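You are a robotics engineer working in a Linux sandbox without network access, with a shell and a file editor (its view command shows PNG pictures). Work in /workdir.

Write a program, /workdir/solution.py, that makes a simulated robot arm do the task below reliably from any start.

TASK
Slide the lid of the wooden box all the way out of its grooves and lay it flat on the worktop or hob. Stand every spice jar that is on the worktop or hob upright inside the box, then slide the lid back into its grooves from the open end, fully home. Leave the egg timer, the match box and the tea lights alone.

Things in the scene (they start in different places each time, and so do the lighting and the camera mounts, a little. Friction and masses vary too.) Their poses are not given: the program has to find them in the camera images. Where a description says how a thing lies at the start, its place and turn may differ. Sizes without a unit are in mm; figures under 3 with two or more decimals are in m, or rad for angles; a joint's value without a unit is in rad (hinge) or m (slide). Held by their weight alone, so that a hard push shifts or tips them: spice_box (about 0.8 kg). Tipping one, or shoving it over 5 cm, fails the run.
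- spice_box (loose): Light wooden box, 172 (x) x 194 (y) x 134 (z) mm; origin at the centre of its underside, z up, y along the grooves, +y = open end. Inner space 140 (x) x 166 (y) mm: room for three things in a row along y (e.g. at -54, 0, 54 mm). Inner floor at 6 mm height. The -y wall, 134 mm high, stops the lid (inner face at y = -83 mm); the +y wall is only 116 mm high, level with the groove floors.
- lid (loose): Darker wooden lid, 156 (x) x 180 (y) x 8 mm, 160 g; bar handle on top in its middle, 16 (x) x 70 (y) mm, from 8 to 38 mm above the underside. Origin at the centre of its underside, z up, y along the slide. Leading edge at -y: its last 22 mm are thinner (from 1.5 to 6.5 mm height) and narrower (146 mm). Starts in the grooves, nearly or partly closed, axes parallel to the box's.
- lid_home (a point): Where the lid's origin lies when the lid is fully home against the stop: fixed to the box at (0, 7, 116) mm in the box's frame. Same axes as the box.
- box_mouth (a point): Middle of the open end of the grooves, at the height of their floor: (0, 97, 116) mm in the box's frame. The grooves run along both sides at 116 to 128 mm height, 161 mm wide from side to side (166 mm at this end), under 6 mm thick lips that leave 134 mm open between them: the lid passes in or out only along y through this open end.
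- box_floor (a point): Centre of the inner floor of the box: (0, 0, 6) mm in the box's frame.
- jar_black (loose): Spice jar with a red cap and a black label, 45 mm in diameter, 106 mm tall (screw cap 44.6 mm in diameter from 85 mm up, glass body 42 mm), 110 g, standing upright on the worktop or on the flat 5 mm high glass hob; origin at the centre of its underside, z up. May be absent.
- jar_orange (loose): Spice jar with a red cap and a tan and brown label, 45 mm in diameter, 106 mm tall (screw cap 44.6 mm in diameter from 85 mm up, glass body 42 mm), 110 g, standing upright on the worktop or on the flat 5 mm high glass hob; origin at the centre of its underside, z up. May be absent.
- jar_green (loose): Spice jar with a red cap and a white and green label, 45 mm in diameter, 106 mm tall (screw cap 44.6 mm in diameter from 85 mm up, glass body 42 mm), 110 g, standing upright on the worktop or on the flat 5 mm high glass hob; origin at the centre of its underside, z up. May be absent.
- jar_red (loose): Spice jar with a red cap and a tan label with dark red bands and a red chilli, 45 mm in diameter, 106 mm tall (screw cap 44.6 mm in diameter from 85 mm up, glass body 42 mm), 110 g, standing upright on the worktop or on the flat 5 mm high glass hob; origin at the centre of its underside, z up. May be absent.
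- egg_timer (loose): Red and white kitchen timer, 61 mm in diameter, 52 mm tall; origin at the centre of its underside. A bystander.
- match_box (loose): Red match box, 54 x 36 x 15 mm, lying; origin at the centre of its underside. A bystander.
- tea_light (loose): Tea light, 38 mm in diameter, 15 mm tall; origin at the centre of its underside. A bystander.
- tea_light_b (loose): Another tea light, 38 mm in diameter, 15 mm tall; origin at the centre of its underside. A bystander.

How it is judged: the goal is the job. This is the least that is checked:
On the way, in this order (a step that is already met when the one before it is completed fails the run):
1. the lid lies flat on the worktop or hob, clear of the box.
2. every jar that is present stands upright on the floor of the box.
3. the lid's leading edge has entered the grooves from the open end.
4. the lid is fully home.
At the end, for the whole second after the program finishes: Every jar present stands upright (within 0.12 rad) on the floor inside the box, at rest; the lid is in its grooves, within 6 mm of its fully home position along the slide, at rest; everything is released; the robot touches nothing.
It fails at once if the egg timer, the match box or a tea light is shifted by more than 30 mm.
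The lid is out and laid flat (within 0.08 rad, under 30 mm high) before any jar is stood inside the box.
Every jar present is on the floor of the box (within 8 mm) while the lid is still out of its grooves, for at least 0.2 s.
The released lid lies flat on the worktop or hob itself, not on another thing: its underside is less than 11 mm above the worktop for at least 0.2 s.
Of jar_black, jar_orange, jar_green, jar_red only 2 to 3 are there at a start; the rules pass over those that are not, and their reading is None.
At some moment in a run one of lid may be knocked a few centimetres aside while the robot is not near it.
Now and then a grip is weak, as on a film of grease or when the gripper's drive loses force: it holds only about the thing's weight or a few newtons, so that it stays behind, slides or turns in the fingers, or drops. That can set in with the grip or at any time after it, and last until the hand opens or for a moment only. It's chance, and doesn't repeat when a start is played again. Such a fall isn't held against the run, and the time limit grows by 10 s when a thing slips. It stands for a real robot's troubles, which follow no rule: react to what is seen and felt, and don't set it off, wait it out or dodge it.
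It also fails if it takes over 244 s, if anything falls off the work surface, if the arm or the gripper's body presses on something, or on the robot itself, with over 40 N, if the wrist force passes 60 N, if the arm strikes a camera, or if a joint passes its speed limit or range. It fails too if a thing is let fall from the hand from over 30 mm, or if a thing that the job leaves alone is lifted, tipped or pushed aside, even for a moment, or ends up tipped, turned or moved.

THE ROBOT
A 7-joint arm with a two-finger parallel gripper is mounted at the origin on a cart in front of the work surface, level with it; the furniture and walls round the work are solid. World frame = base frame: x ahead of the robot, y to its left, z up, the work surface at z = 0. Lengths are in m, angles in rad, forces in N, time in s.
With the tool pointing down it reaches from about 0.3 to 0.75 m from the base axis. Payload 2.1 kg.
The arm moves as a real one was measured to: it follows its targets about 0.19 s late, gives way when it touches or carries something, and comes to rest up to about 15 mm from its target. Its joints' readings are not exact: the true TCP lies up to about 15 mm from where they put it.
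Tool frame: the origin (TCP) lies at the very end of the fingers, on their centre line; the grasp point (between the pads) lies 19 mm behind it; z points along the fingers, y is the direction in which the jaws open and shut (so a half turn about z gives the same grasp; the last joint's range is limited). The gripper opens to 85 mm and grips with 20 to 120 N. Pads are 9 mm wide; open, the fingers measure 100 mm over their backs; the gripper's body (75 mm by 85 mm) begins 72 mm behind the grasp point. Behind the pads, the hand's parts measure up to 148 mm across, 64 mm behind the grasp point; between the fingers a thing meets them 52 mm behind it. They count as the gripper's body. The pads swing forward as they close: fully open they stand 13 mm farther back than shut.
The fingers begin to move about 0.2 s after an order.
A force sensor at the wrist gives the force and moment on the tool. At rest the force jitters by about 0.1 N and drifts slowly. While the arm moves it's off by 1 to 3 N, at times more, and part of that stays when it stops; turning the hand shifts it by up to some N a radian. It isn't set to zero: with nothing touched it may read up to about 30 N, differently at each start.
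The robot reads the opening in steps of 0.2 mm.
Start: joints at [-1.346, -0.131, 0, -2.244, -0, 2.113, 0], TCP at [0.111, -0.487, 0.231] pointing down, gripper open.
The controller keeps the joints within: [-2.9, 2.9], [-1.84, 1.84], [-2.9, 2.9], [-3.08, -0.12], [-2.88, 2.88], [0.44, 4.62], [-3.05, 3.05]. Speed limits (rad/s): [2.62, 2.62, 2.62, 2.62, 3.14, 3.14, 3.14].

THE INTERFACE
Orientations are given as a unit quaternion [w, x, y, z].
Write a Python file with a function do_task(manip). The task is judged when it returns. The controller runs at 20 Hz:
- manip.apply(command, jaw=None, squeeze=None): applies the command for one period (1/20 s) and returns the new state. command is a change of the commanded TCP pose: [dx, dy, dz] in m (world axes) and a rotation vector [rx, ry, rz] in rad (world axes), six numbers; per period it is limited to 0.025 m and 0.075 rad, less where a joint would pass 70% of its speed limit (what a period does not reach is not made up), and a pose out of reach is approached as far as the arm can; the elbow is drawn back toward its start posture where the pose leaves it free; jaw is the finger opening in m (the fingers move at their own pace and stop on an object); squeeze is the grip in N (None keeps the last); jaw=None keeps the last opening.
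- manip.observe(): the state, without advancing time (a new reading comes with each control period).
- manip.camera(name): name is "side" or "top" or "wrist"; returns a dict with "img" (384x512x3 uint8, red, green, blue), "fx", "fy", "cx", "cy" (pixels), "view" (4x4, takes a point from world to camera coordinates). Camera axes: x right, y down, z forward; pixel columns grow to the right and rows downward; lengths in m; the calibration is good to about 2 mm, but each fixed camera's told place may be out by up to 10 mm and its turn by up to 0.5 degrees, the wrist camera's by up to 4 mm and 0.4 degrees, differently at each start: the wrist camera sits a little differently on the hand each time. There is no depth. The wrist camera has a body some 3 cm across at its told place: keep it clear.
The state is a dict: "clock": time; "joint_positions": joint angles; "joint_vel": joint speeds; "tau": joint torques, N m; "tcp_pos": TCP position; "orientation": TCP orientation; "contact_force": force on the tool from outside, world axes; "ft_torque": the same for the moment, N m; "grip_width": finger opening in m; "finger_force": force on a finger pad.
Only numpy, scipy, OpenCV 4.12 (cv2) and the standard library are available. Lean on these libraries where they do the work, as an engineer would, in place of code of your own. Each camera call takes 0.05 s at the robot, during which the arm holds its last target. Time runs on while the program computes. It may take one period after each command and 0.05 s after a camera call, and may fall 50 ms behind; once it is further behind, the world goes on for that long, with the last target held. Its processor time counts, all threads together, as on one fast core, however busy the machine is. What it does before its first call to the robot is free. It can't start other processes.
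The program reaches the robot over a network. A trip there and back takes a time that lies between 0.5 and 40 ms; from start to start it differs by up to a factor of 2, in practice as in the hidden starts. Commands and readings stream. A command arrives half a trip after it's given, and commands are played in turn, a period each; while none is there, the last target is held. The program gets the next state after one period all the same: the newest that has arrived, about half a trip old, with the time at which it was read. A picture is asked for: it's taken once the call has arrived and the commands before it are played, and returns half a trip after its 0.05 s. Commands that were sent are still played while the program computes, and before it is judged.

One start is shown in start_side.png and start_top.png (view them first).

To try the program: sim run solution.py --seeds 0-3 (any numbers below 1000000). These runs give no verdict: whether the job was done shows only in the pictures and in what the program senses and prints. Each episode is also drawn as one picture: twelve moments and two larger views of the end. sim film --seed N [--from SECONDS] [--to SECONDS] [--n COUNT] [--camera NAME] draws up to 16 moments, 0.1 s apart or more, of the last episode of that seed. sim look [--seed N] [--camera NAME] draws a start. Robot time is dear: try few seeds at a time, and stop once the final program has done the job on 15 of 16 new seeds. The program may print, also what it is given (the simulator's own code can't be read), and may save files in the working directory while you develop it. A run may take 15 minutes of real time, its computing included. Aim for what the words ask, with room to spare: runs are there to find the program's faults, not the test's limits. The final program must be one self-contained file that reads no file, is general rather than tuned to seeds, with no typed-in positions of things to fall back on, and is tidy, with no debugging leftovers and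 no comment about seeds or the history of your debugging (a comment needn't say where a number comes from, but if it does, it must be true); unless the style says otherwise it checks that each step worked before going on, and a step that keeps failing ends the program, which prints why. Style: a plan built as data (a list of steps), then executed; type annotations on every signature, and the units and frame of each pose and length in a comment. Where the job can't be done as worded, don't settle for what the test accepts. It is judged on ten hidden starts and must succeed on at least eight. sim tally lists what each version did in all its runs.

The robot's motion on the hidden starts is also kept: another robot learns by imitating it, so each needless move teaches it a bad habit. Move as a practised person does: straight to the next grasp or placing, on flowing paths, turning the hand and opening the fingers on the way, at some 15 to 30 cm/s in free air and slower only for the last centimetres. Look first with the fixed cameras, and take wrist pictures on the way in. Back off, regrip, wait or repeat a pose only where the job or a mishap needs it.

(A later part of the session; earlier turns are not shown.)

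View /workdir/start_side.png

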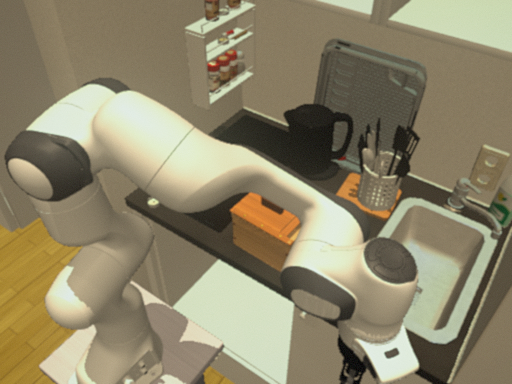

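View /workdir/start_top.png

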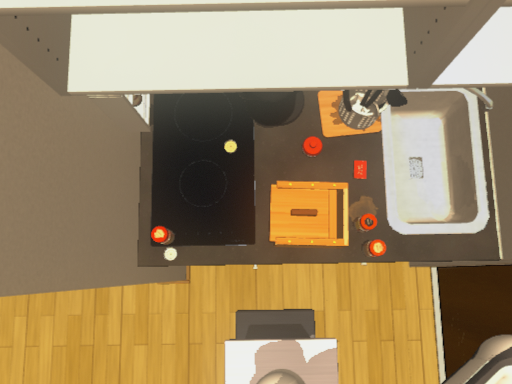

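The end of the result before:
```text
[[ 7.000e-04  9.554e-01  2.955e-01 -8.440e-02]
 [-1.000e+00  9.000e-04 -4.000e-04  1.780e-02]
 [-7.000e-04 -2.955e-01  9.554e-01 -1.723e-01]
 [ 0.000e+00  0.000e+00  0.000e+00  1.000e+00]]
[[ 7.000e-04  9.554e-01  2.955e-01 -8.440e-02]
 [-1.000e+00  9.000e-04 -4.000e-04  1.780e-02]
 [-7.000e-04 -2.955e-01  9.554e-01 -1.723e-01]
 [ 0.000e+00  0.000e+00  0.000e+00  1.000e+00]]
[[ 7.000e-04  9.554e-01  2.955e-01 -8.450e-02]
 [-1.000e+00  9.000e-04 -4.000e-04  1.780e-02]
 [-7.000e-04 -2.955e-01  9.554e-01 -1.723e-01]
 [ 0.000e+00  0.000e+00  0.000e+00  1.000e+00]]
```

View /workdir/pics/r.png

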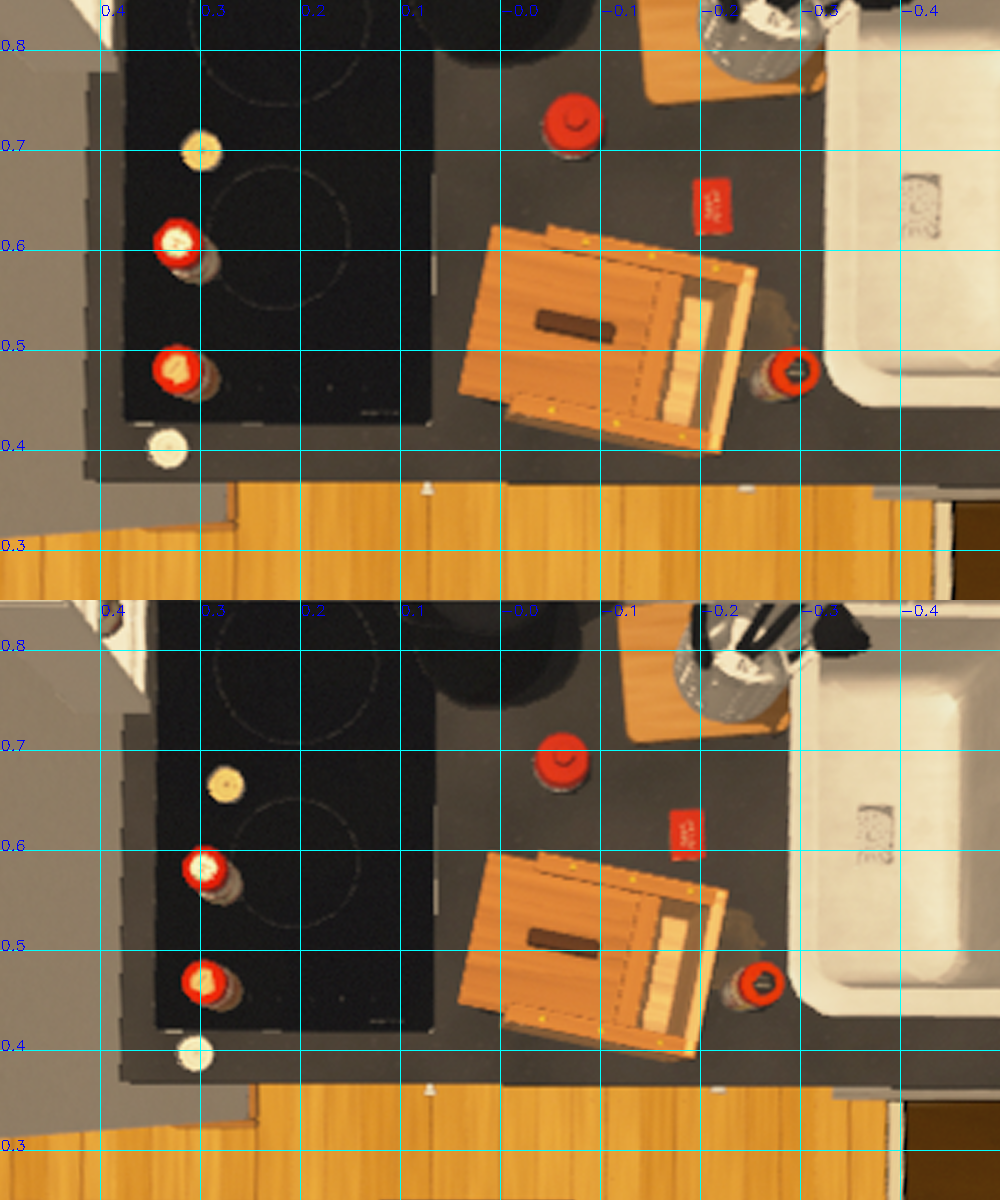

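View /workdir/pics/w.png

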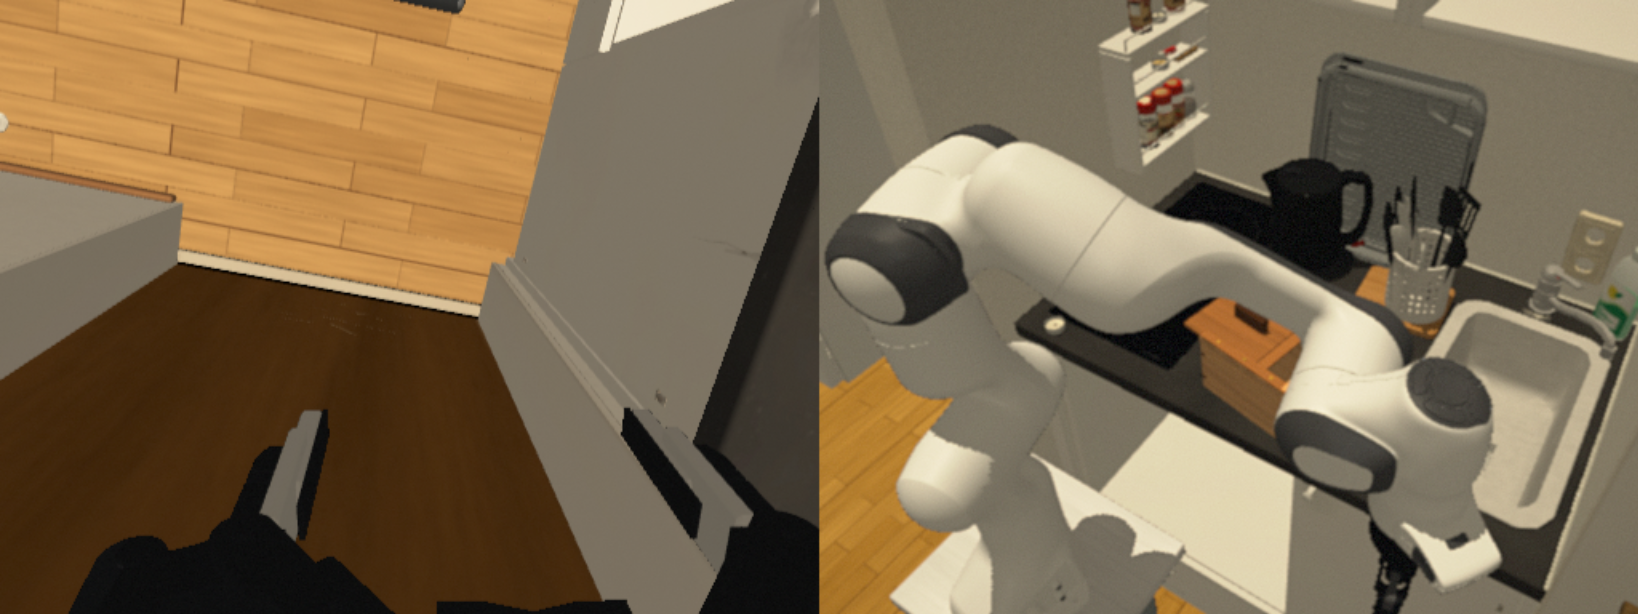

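```bash
cd /workdir; cat > probe2.py <<'E'
import pickle, time, numpy as np
from scipy.spatial.transform import Rotation as R
def do_task(manip):
    log=[];pics=[]
    s=manip.observe(); p=s['tcp_pos'].copy(); yaw=-1.346
    st={'p':p,'yaw':yaw}
    def step(p,yaw,jaw=None):
        s=manip.apply([*(p-st['p']),0,0,yaw-st['yaw']],jaw=jaw); st['p']=p.copy(); st['yaw']=yaw
        log.append((s,p.copy(),yaw))
    def go(p,yaw,T,hold=0,jaw=None,shots=()):
        p0,y0=st['p'].copy(),st['yaw']; n=int(T*20); p=np.array(p)
        for i in range(1,n+1):
            t=i/n; a=t*t*(3-2*t); step(p0+a*(p-p0),y0+a*(yaw-y0),jaw)
            if i in shots: shot('wrist')
        for i in range(int(hold*20)): step(p,yaw,jaw)
    def shot(n): pics.append((n,len(log),manip.camera(n),manip.observe()))
    shot('top');shot('wrist')
    go([.5,-.03,.27],1.57,3.2,1.0,shots=(50,56,62));shot('wrist');shot('side');shot('top')
    go([.5,-.03,.2],1.57,.8,1.0,shots=(8,));shot('wrist')
    for ax in range(3):
        q=st['p'].copy(); q[ax]+=.02; 
        for sgn in (1,-1):
            for i in range(20):
                q=st['p'].copy(); q[ax]+=sgn*.001; step(q,1.57)
            go(q,1.57,.05,.5); shot('wrist')
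    go([.5,.17,.2],1.57,1.5,1.,jaw=.045);shot('wrist');shot('top');shot('side')
    go([.48,.25,.2],.6,1.2,1.,jaw=.016);shot('wrist');shot('top');shot('side')
    pickle.dump((log,pics),open(f"/workdir/data/q_{time.time_ns()}.pkl","wb"))
E
sim run probe2.py --seeds 0-1; cat > an2.py <<'E'
import pickle,glob,cv2,numpy as np
from scipy.spatial.transform import Rotation as R
np.set_printoptions(precision=1,suppress=True,linewidth=200)
f=sorted(glob.glob('data/q_*.pkl'))
log,pics=pickle.load(open(f[0],'rb'))
for i,(s,p,y) in enumerate(log):
    if i%3==0:
        Rd=R.from_euler('z',y)*R.from_euler('x',np.pi)
        print(i,round(s['clock'],3),p*1000,(s['tcp_pos']-p)*1000,(R.from_quat(s['orientation'],scalar_first=True)*Rd.inv()).as_rotvec()*1000,s['contact_force'],round(s['grip_width'],4))
ims=[c['img'][:,:,::-1] for n,i,c,s in pics]
ims=ims[2:9]+ims[-6:-1]
cv2.imwrite('pics/w.png',np.vstack([np.hstack(ims[i:i+3]) for i in range(0,12,3)]))
E
python3 an2.py
```

View /workdir/pics/w.png

```text
seed 0: ran (22.45 s)
  peaks (forces smoothed over 0.04 s; joint_speed as a share of its limit): {'wrist_N': 0.96, 'joint_speed': 0.43}
seed 1: ran (22.47 s)
  peaks (forces smoothed over 0.04 s; joint_speed as a share of its limit): {'wrist_N': 0.96, 'joint_speed': 0.43}
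seed 0 drawn, picture: /workdir/pics/film_26_0.png
seed 1 drawn, picture: /workdir/pics/film_26_1.png
2 run
0 0.158 [ 111.5 -486.2  230.6] [-0.3 -0.3 -0. ] [ 1.6  0.4 -2.1] [  2.2 -13.1  -6.1] 0.0855
3 0.308 [ 115.6 -481.4  231. ] [-4.3 -5.1 -0.5] [  1.6   0.4 -32.7] [  2.  -13.   -5.9] 0.0855
6 0.458 [ 124.2 -471.4  231.9] [-10.7 -13.7  -2.3] [  3.7   1.1 -81.1] [  1.4 -13.2  -5.8] 0.0855
9 0.608 [ 136.8 -456.6  233.2] [-15.5 -22.8  -5.7] [   8.1    3.6 -122.3] [  1.8 -12.9  -6.5] 0.0855
12 0.758 [ 152.9 -437.7  234.8] [-18.6 -30.3  -7.6] [   9.3    6.5 -157.1] [  2.1 -12.8  -7.5] 0.0855
15 0.908 [ 172.  -415.2  236.7] [-21.3 -36.5  -7.7] [   5.7    9.2 -186.7] [  1.9 -12.3  -6.9] 0.0855
18 1.058 [ 193.7 -389.7  238.9] [-23.9 -41.5  -7.2] [  -0.7   11.7 -211.5] [  0.9 -13.6  -5.3] 0.0855
21 1.208 [ 217.5 -361.8  241.4] [-25.7 -44.4  -7. ] [  -3.4   12.2 -232.7] [  2.5 -12.5  -7.3] 0.0855
24 1.358 [ 242.9 -332.   243.9] [-26.9 -46.1  -6.8] [  -4.7   11.6 -249.6] [  3.3 -12.6  -5.4] 0.0855
27 1.508 [ 269.4 -300.9  246.6] [-27.7 -46.9  -6.5] [  -6.1   10.6 -262.1] [  2.3 -12.1  -5.8] 0.0855
30 1.658 [ 296.5 -269.   249.4] [-28.3 -46.9  -6.3] [  -8.     8.9 -270. ] [  1.8 -10.3  -6.8] 0.0855
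33 1.808 [ 323.8 -236.9  252.1] [-28.6 -46.2  -6.1] [ -10.1    6.5 -273.4] [  1.9 -10.6  -4.8] 0.0855
36 1.958 [ 350.8 -205.2  254.9] [-28.7 -44.8  -6.2] [ -12.4    3.2 -272.1] [  2.6 -11.5  -6.2] 0.0855
39 2.108 [ 377.  -174.5  257.5] [-30.5 -41.9  -8.1] [ -14.4    0.7 -266.5] [  1.7 -11.   -6.7] 0.0855
42 2.258 [ 401.9 -145.2  260.1] [-32.4 -38.8  -7.2] [ -19.5   -6.4 -256.3] [  3.7 -10.2  -6.1] 0.0855
45 2.408 [ 425.  -118.   262.4] [-32.4 -36.   -5.1] [ -22.5  -13.7 -241.4] [  2.2 -12.   -5.1] 0.0855
48 2.558 [445.9 -93.5 264.5] [-30.5 -32.5  -4.3] [ -19.8  -17.9 -222.5] [  1.9 -10.1  -7.2] 0.0855
51 2.758 [464.1 -72.1 266.4] [-21.5 -21.   -4.3] [ -10.7  -18.6 -163.6] [  1.3 -11.   -4.2] 0.0855
54 2.908 [479.1 -54.5 267.9] [-21.6 -21.2  -5.3] [  -2.6  -17.5 -162.7] [  1.1 -11.8  -6.2] 0.0855
57 3.117 [490.4 -41.3 269. ] [-13.9 -11.   -4.5] [   7.7  -17.3 -110.4] [  2.2 -11.3  -5.7] 0.0855
60 3.267 [497.5 -32.9 269.7] [-12.   -8.9  -4.7] [  9.8 -15.7 -94.1] [  1.5 -11.1  -6.6] 0.0855
63 3.467 [500. -30. 270.] [-5.1 -0.8 -4.2] [ 10.  -14.2 -45.5] [  1.4 -11.   -5.7] 0.0855
66 3.617 [500. -30. 270.] [-2.   2.6 -4.3] [  9.4 -12.6 -25.2] [  1.6 -11.2  -6.4] 0.0855
69 3.767 [500. -30. 270.] [-1.3  2.8 -4.3] [  9.1 -11.7 -19.6] [  1.3 -11.1  -6.3] 0.0855
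72 3.917 [500. -30. 270.] [-1.4  2.1 -4.1] [  9.2 -11.7 -18.5] [  1.  -11.1  -6.2] 0.0855
75 4.067 [500. -30. 270.] [-1.5  1.9 -3.9] [  9.4 -11.8 -17.5] [  1.3 -11.1  -6. ] 0.0855
78 4.217 [500. -30. 270.] [-1.5  2.  -3.7] [  9.6 -11.9 -16. ] [  1.1 -11.4  -6. ] 0.0855
81 4.367 [500. -30. 270.] [-1.5  2.1 -3.7] [  9.9 -12.  -14.8] [  1.1 -11.3  -5.9] 0.0855
84 4.675 [500.  -30.  269.2] [-1.5  2.1 -3. ] [ 10.5 -11.8 -12.8] [  1.  -11.4  -6.2] 0.0855
87 4.825 [500.  -30.  259.1] [-1.6  2.1  6.8] [ 10.6 -11.  -12.3] [  1.1 -11.1  -5.9] 0.0855
90 4.975 [500.  -30.  241.5] [-2.4  2.1 20.2] [ 11.8  -2.7 -11. ] [  1.1 -11.7  -4.8] 0.0855
93 5.175 [500.  -30.  222.1] [-4.5  2.  21.3] [14.2 13.8 -9.3] [  1.  -11.9  -5.7] 0.0855
96 5.325 [500.  -30.  206.5] [-4.3  1.9 20.5] [15.  17.4 -7.9] [  0.5 -11.6  -5.4] 0.0855
99 5.475 [500. -30. 200.] [-4.5  1.8 10.5] [15.4 19.4 -6.2] [  1.2 -11.5  -6.3] 0.0855
102 5.625 [500. -30. 200.] [-5.   1.9 -0. ] [16.  22.5 -4.8] [  0.8 -11.1  -6.5] 0.0855
105 5.775 [500. -30. 200.] [-4.8  2.  -1.7] [16.2 22.6 -4.2] [  1.1 -11.2  -5.6] 0.0855
108 5.925 [500. -30. 200.] [-4.5  2.  -1.6] [16.2 21.6 -3.7] [  1.1 -11.4  -6. ] 0.0855
111 6.075 [500. -30. 200.] [-4.5  2.  -1.6] [16.2 21.4 -3.2] [  1.1 -11.5  -5.8] 0.0855
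114 6.225 [500. -30. 200.] [-4.5  2.  -1.5] [16.2 21.4 -2.9] [  1.1 -11.3  -5.8] 0.0855
117 6.375 [500. -30. 200.] [-4.5  2.  -1.5] [16.3 21.3 -2.6] [  0.9 -11.3  -5.8] 0.0855
120 6.583 [501. -30. 200.] [-5.5  2.  -1.5] [16.3 21.3 -2.1] [  1.  -11.4  -5.8] 0.0855
123 6.733 [504. -30. 200.] [-8.3  2.  -1.4] [16.2 20.7 -1.7] [  0.9 -11.6  -5.7] 0.0855
126 6.883 [507. -30. 200.] [-10.8   2.   -1.3] [15.8 18.9 -1. ] [  1.2 -11.2  -5.9] 0.0855
129 7.033 [510. -30. 200.] [-13.    2.1  -1. ] [15.4 17.2 -0.1] [  1.3 -11.3  -5.9] 0.0855
132 7.183 [513. -30. 200.] [-13.8   2.1  -0.6] [15.3 15.7  0.9] [  0.7 -11.3  -6.2] 0.0855
135 7.333 [516. -30. 200.] [-13.8   2.1  -0.5] [15.5 14.6  1.8] [  0.8 -11.5  -5.7] 0.0855
138 7.483 [519. -30. 200.] [-13.6   2.   -0.8] [15.8 13.9  2.6] [  1.  -11.4  -5.8] 0.0855
141 7.633 [520. -30. 200.] [-11.3   2.   -1. ] [16.1 13.1  3.4] [  1.  -11.4  -6. ] 0.0855
144 7.783 [520. -30. 200.] [-9.1  2.  -1.4] [16.4 12.9  3.9] [  1.2 -11.7  -5.7] 0.0855
147 7.933 [520. -30. 200.] [-8.5  2.  -1.6] [16.5 13.1  4. ] [  1.3 -11.4  -5.8] 0.0855
150 8.083 [520. -30. 200.] [-8.4  2.  -1.6] [16.5 13.   4.1] [  1.2 -11.5  -5.7] 0.0855
153 8.283 [517. -30. 200.] [-5.3  2.  -1.5] [16.6 12.9  4.3] [  1.2 -11.3  -5.8] 0.0855
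156 8.433 [514. -30. 200.] [-2.3  1.9 -1.5] [16.7 12.9  4.1] [  1.2 -11.3  -5.8] 0.0855
159 8.583 [511. -30. 200.] [ 0.7  1.8 -1.5] [16.8 12.8  3.7] [  1.2 -11.3  -5.8] 0.0855
162 8.733 [508. -30. 200.] [ 3.2  1.6 -1.9] [17.  13.8  3.4] [  1.4 -11.5  -5.9] 0.0855
165 8.883 [505. -30. 200.] [ 4.7  1.6 -3.4] [17.3 17.1  3. ] [  1.1 -11.6  -5.9] 0.0855
168 9.033 [502. -30. 200.] [ 5.4  1.5 -4.7] [17.5 20.3  2.6] [  1.4 -11.6  -6.2] 0.0855
171 9.183 [500. -30. 200.] [ 4.6  1.5 -4.8] [17.4 21.7  2.3] [  1.5 -11.4  -5.8] 0.0855
174 9.333 [500. -30. 200.] [ 1.9  1.5 -4.3] [17.1 21.7  2. ] [  1.1 -11.3  -5.8] 0.0855
177 9.483 [500. -30. 200.] [ 0.8  1.6 -3.7] [17. 21.  2.] [  1.2 -11.2  -6. ] 0.0855
180 9.633 [500. -30. 200.] [ 0.5  1.6 -3.7] [17.1 21.   2. ] [  1.4 -11.3  -6. ] 0.0855
183 9.842 [500. -28. 200.] [ 0.4 -0.4 -3.8] [17.2 21.2  2.1] [  1.3 -11.4  -5.8] 0.0855
186 9.992 [500. -25. 200.] [ 0.4 -2.3 -3.8] [17.2 21.4  3.4] [  1.1 -11.5  -6.2] 0.0855
189 10.142 [500. -22. 200.] [ 0.5 -2.7 -3.9] [17.1 21.6  4.3] [  1.6 -11.8  -5.6] 0.0855
192 10.292 [500. -19. 200.] [ 0.5 -2.6 -4. ] [16.9 21.9  4.7] [  1.8 -11.8  -5.8] 0.0855
195 10.442 [500. -16. 200.] [ 0.6 -2.7 -4. ] [16.8 22.1  4.7] [  1.3 -11.5  -5.5] 0.0855
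198 10.592 [500. -13. 200.] [ 0.6 -2.9 -4. ] [16.7 22.3  4.6] [  1.5 -11.4  -6.1] 0.0855
201 10.742 [500. -10. 200.] [ 0.5 -3.2 -4. ] [16.5 22.4  4.5] [  1.4 -11.4  -6. ] 0.0855
204 10.892 [500. -10. 200.] [ 0.5 -0.5 -4. ] [16.4 22.4  4.5] [  1.4 -11.2  -6. ] 0.0855
207 11.042 [500. -10. 200.] [ 0.5  0.7 -4. ] [16.4 22.5  4.7] [  1.2 -11.5  -5.9] 0.0855
210 11.192 [500. -10. 200.] [ 0.5  0.8 -4. ] [16.3 22.5  4.6] [  1.4 -11.3  -6. ] 0.0855
213 11.392 [500. -11. 200.] [ 0.5  1.9 -4. ] [16.3 22.5  4.5] [  1.5 -11.4  -6.1] 0.0855
216 11.542 [500. -14. 200.] [ 0.5  4.7 -4. ] [16.4 22.5  4.2] [  1.2 -11.4  -5.9] 0.0855
219 11.692 [500. -17. 200.] [ 0.4  5.9 -3.9] [15.9 22.4  1.3] [  1.  -11.4  -6.3] 0.0855
222 11.842 [500. -20. 200.] [ 0.3  6.  -4. ] [15.2 22.4 -3.2] [  1.1 -11.6  -5.5] 0.0855
225 11.992 [500. -23. 200.] [ 0.3  6.1 -3.9] [14.5 22.4 -7.6] [  1.6 -11.8  -5.9] 0.0855
228 12.142 [500. -26. 200.] [ 0.2  6.5 -3.9] [ 13.8  22.4 -11.7] [  1.3 -11.1  -6.1] 0.0855
231 12.292 [500. -29. 200.] [ 0.   7.  -3.9] [ 13.2  22.4 -15.2] [  1.4 -11.3  -5.7] 0.0855
234 12.442 [500. -30. 200.] [-0.1  5.4 -3.9] [ 13.   22.4 -16.4] [  1.3 -11.6  -5.6] 0.0855
237 12.592 [500. -30. 200.] [-0.2  3.9 -3.9] [ 13.2  22.3 -16.8] [  1.3 -11.   -5.7] 0.0855
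240 12.742 [500. -30. 200.] [-0.2  3.8 -3.9] [ 13.3  22.3 -16.8] [  1.2 -11.3  -5.7] 0.0855
243 12.892 [500. -30. 200.] [-0.2  3.8 -3.9] [ 13.3  22.3 -16.8] [  1.2 -11.2  -5.8] 0.0855
246 13.092 [500. -30. 203.] [-0.1  3.8 -6.9] [ 13.3  22.2 -16.8] [  1.3 -11.   -5.9] 0.0855
249 13.242 [500. -30. 206.] [ 0.1  3.8 -8.9] [ 13.1  20.2 -16.7] [  1.4 -11.1  -5.9] 0.0855
252 13.392 [500. -30. 209.] [ 0.8  3.7 -9.5] [ 12.9  15.5 -16.7] [  1.1 -11.1  -6.2] 0.0855
255 13.542 [500. -30. 212.] [ 1.5  3.7 -9.7] [ 12.6   9.9 -16.6] [  1.1 -11.3  -5.9] 0.0855
258 13.692 [500. -30. 215.] [  2.2   3.6 -10.1] [ 12.2   4.7 -16.6] [  1.4 -11.5  -6.2] 0.0855
261 13.842 [500. -30. 218.] [  2.8   3.6 -10.7] [ 12.   -0.1 -16.5] [  1.4 -11.3  -6.5] 0.0855
264 13.992 [500. -30. 220.] [  3.    3.6 -10.4] [ 11.8  -3.5 -16.5] [  1.5 -11.3  -6. ] 0.0855
267 14.142 [500. -30. 220.] [ 2.7  3.6 -8.3] [ 11.7  -4.8 -16.4] [  1.2 -11.3  -5.8] 0.0855
270 14.292 [500. -30. 220.] [ 2.5  3.6 -7.4] [ 11.7  -5.4 -16.4] [  1.3 -11.1  -5.8] 0.0855
273 14.442 [500. -30. 220.] [ 2.5  3.6 -7.4] [ 11.7  -5.3 -16.4] [  1.1 -11.3  -6.2] 0.0855
276 14.65 [500. -30. 218.] [ 2.5  3.6 -5.4] [ 11.7  -5.3 -16.4] [  1.2 -11.4  -6. ] 0.0855
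279 14.8 [500. -30. 215.] [ 2.5  3.6 -2.4] [ 11.7  -5.3 -16.4] [  1.2 -11.2  -6.1] 0.0855
282 14.95 [500. -30. 212.] [2.5 3.6 0.6] [ 11.7  -5.3 -16.4] [  1.3 -11.3  -6.1] 0.0855
285 15.1 [500. -30. 209.] [1.8 3.7 2.8] [ 11.8  -3.7 -16.4] [  1.2 -11.8  -5.8] 0.0855
288 15.25 [500. -30. 206.] [0.  3.8 3.9] [ 12.    0.5 -16.4] [  1.2 -11.3  -6.2] 0.0855
291 15.4 [500. -30. 203.] [-1.7  3.9  4.3] [ 12.3   5.9 -16.4] [  1.6 -11.4  -5.7] 0.0855
294 15.55 [500. -30. 200.] [-3.1  3.9  4.6] [ 12.6  11.7 -16.5] [  1.1 -11.3  -5.9] 0.0855
297 15.7 [500. -30. 200.] [-4.4  4.   2. ] [ 12.9  17.1 -16.5] [  1.1 -11.7  -6.4] 0.0855
300 15.85 [500. -30. 200.] [-4.7  4.   0.9] [ 13.   19.3 -16.5] [  1.2 -11.3  -5.9] 0.0855
303 16.0 [500. -30. 200.] [-4.8  4.   0.8] [ 13.   19.4 -16.5] [  1.2 -11.4  -6. ] 0.0855
306 16.2 [500.  -29.3 200. ] [-4.7  3.4  0.8] [ 13.   19.4 -16.5] [  1.  -11.4  -6. ] 0.0855
309 16.35 [500.  -20.3 200. ] [-4.7 -5.7  0.8] [ 13.   19.4 -16.5] [  1.  -11.5  -5.9] 0.0855
312 16.5 [500.   -2.4 200. ] [ -4.6 -20.7   0.8] [ 12.9  19.5 -10.8] [  1.  -12.4  -6.3] 0.0644
315 16.65 [500.   21.9 200. ] [ -4.3 -32.1   0.7] [11.4 20.  -0.7] [  1.1 -12.5  -5.8] 0.0453
318 16.8 [500.   50.1 200. ] [ -4.3 -36.9   0.7] [ 8.3 20.4  4.3] [  1.4 -11.6  -6. ] 0.045
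321 16.95 [500.  80. 200.] [ -5.5 -38.2   0.6] [ 4.6 19.6  7.6] [  1.4 -11.7  -4.6] 0.045
324 17.1 [500.  109.1 200. ] [ -7.9 -37.7  -0.1] [ 1.4 17.7  9.4] [  1.  -11.   -6.3] 0.045
327 17.25 [500.  134.9 200. ] [ -9.9 -35.1  -0.4] [-0.7 16.3 10. ] [  0.8 -11.3  -6.7] 0.045
330 17.4 [500.  155.2 200. ] [-10.2 -29.2  -0.3] [-0.6 14.1  9.7] [  1.1 -11.9  -6.8] 0.045
333 17.55 [500.  167.5 200. ] [ -9.7 -20.   -0.4] [ 1.1 12.6  9.1] [  1.6 -10.4  -6.8] 0.045
336 17.7 [500. 170. 200.] [-9.  -8.3 -0.9] [ 3.  12.4  8.3] [  1.5 -10.1  -6.4] 0.045
339 17.85 [500. 170. 200.] [-8.2 -2.9 -1.5] [ 4.1 12.8  7.7] [  1.5 -10.9  -5.8] 0.045
342 18.0 [500. 170. 200.] [-7.7 -2.6 -1.7] [ 4.4 13.   6.9] [  1.2 -11.3  -5.9] 0.045
345 18.15 [500. 170. 200.] [-7.4 -3.  -1.5] [ 4.6 12.7  5.9] [  1.3 -11.4  -6. ] 0.045
348 18.3 [500. 170. 200.] [-7.3 -3.1 -1.5] [ 4.8 12.7  5.7] [  1.3 -11.4  -5.9] 0.045
351 18.45 [500. 170. 200.] [-7.3 -2.9 -1.5] [ 5.  12.7  5.9] [  1.  -11.4  -5.8] 0.045
354 18.6 [500. 170. 200.] [-7.4 -2.8 -1.5] [ 5.2 12.8  6.1] [  1.1 -11.4  -5.9] 0.045
357 18.908 [499.6 171.6 200. ] [-7.  -4.3 -1.5] [ 5.6 12.8 25. ] [  1.3 -11.6  -5.9] 0.045
360 19.058 [497.8 179.  200. ] [ -5.4 -10.9  -1.4] [ 6.1 12.5 94.7] [  1.  -11.9  -6.3] 0.039
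363 19.208 [494.8 190.7 200. ] [ -3.8 -17.5  -1.3] [  6.6  12.  163.7] [  1.2 -12.3  -5.9] 0.0171
366 19.358 [491.2 205.  200. ] [ -2.9 -21.3  -1.1] [  7.1  11.2 211.6] [  1.6 -11.8  -6.4] 0.0159
369 19.508 [487.5 219.9 200. ] [ -2.5 -22.6  -0.9] [  7.7  10.5 232.1] [  1.8 -10.9  -5.9] 0.0159
372 19.658 [484.1 233.6 200. ] [ -2.8 -21.2  -0.9] [  8.4   9.8 223.8] [  0.2 -11.8  -5.5] 0.0159
375 19.808 [481.5 244.1 200. ] [ -3.7 -17.2  -0.9] [  9.1   9.4 186.1] [  3.2 -12.3  -6. ] 0.0159
378 19.958 [480.1 249.6 200. ] [ -5.  -11.2  -1. ] [  9.5   9.1 118.7] [  2.  -10.9  -5.7] 0.0159
381 20.108 [480. 250. 200.] [-6.3 -4.6 -1.2] [ 9.   9.  43.1] [  1.7 -10.9  -6.3] 0.0159
384 20.258 [480. 250. 200.] [-6.6 -2.6 -1.4] [ 9.   9.2 16. ] [  2.2 -11.2  -6. ] 0.0159
387 20.408 [480. 250. 200.] [-6.3 -2.6 -1.4] [9.  9.2 8.4] [  2.1 -11.4  -6.2] 0.0159
390 20.558 [480. 250. 200.] [-6.1 -2.9 -1.4] [9.  9.1 6.1] [  2.1 -11.7  -6.1] 0.0159
393 20.708 [480. 250. 200.] [-6.1 -3.  -1.4] [9.  9.1 5.6] [  2.3 -11.6  -6.1] 0.0159
396 20.858 [480. 250. 200.] [-6.1 -2.9 -1.4] [8.9 9.1 5.5] [  2.2 -11.7  -6.1] 0.0159
399 21.008 [480. 250. 200.] [-6.1 -2.9 -1.4] [8.9 9.1 5.5] [  2.1 -11.6  -6. ] 0.0159
```

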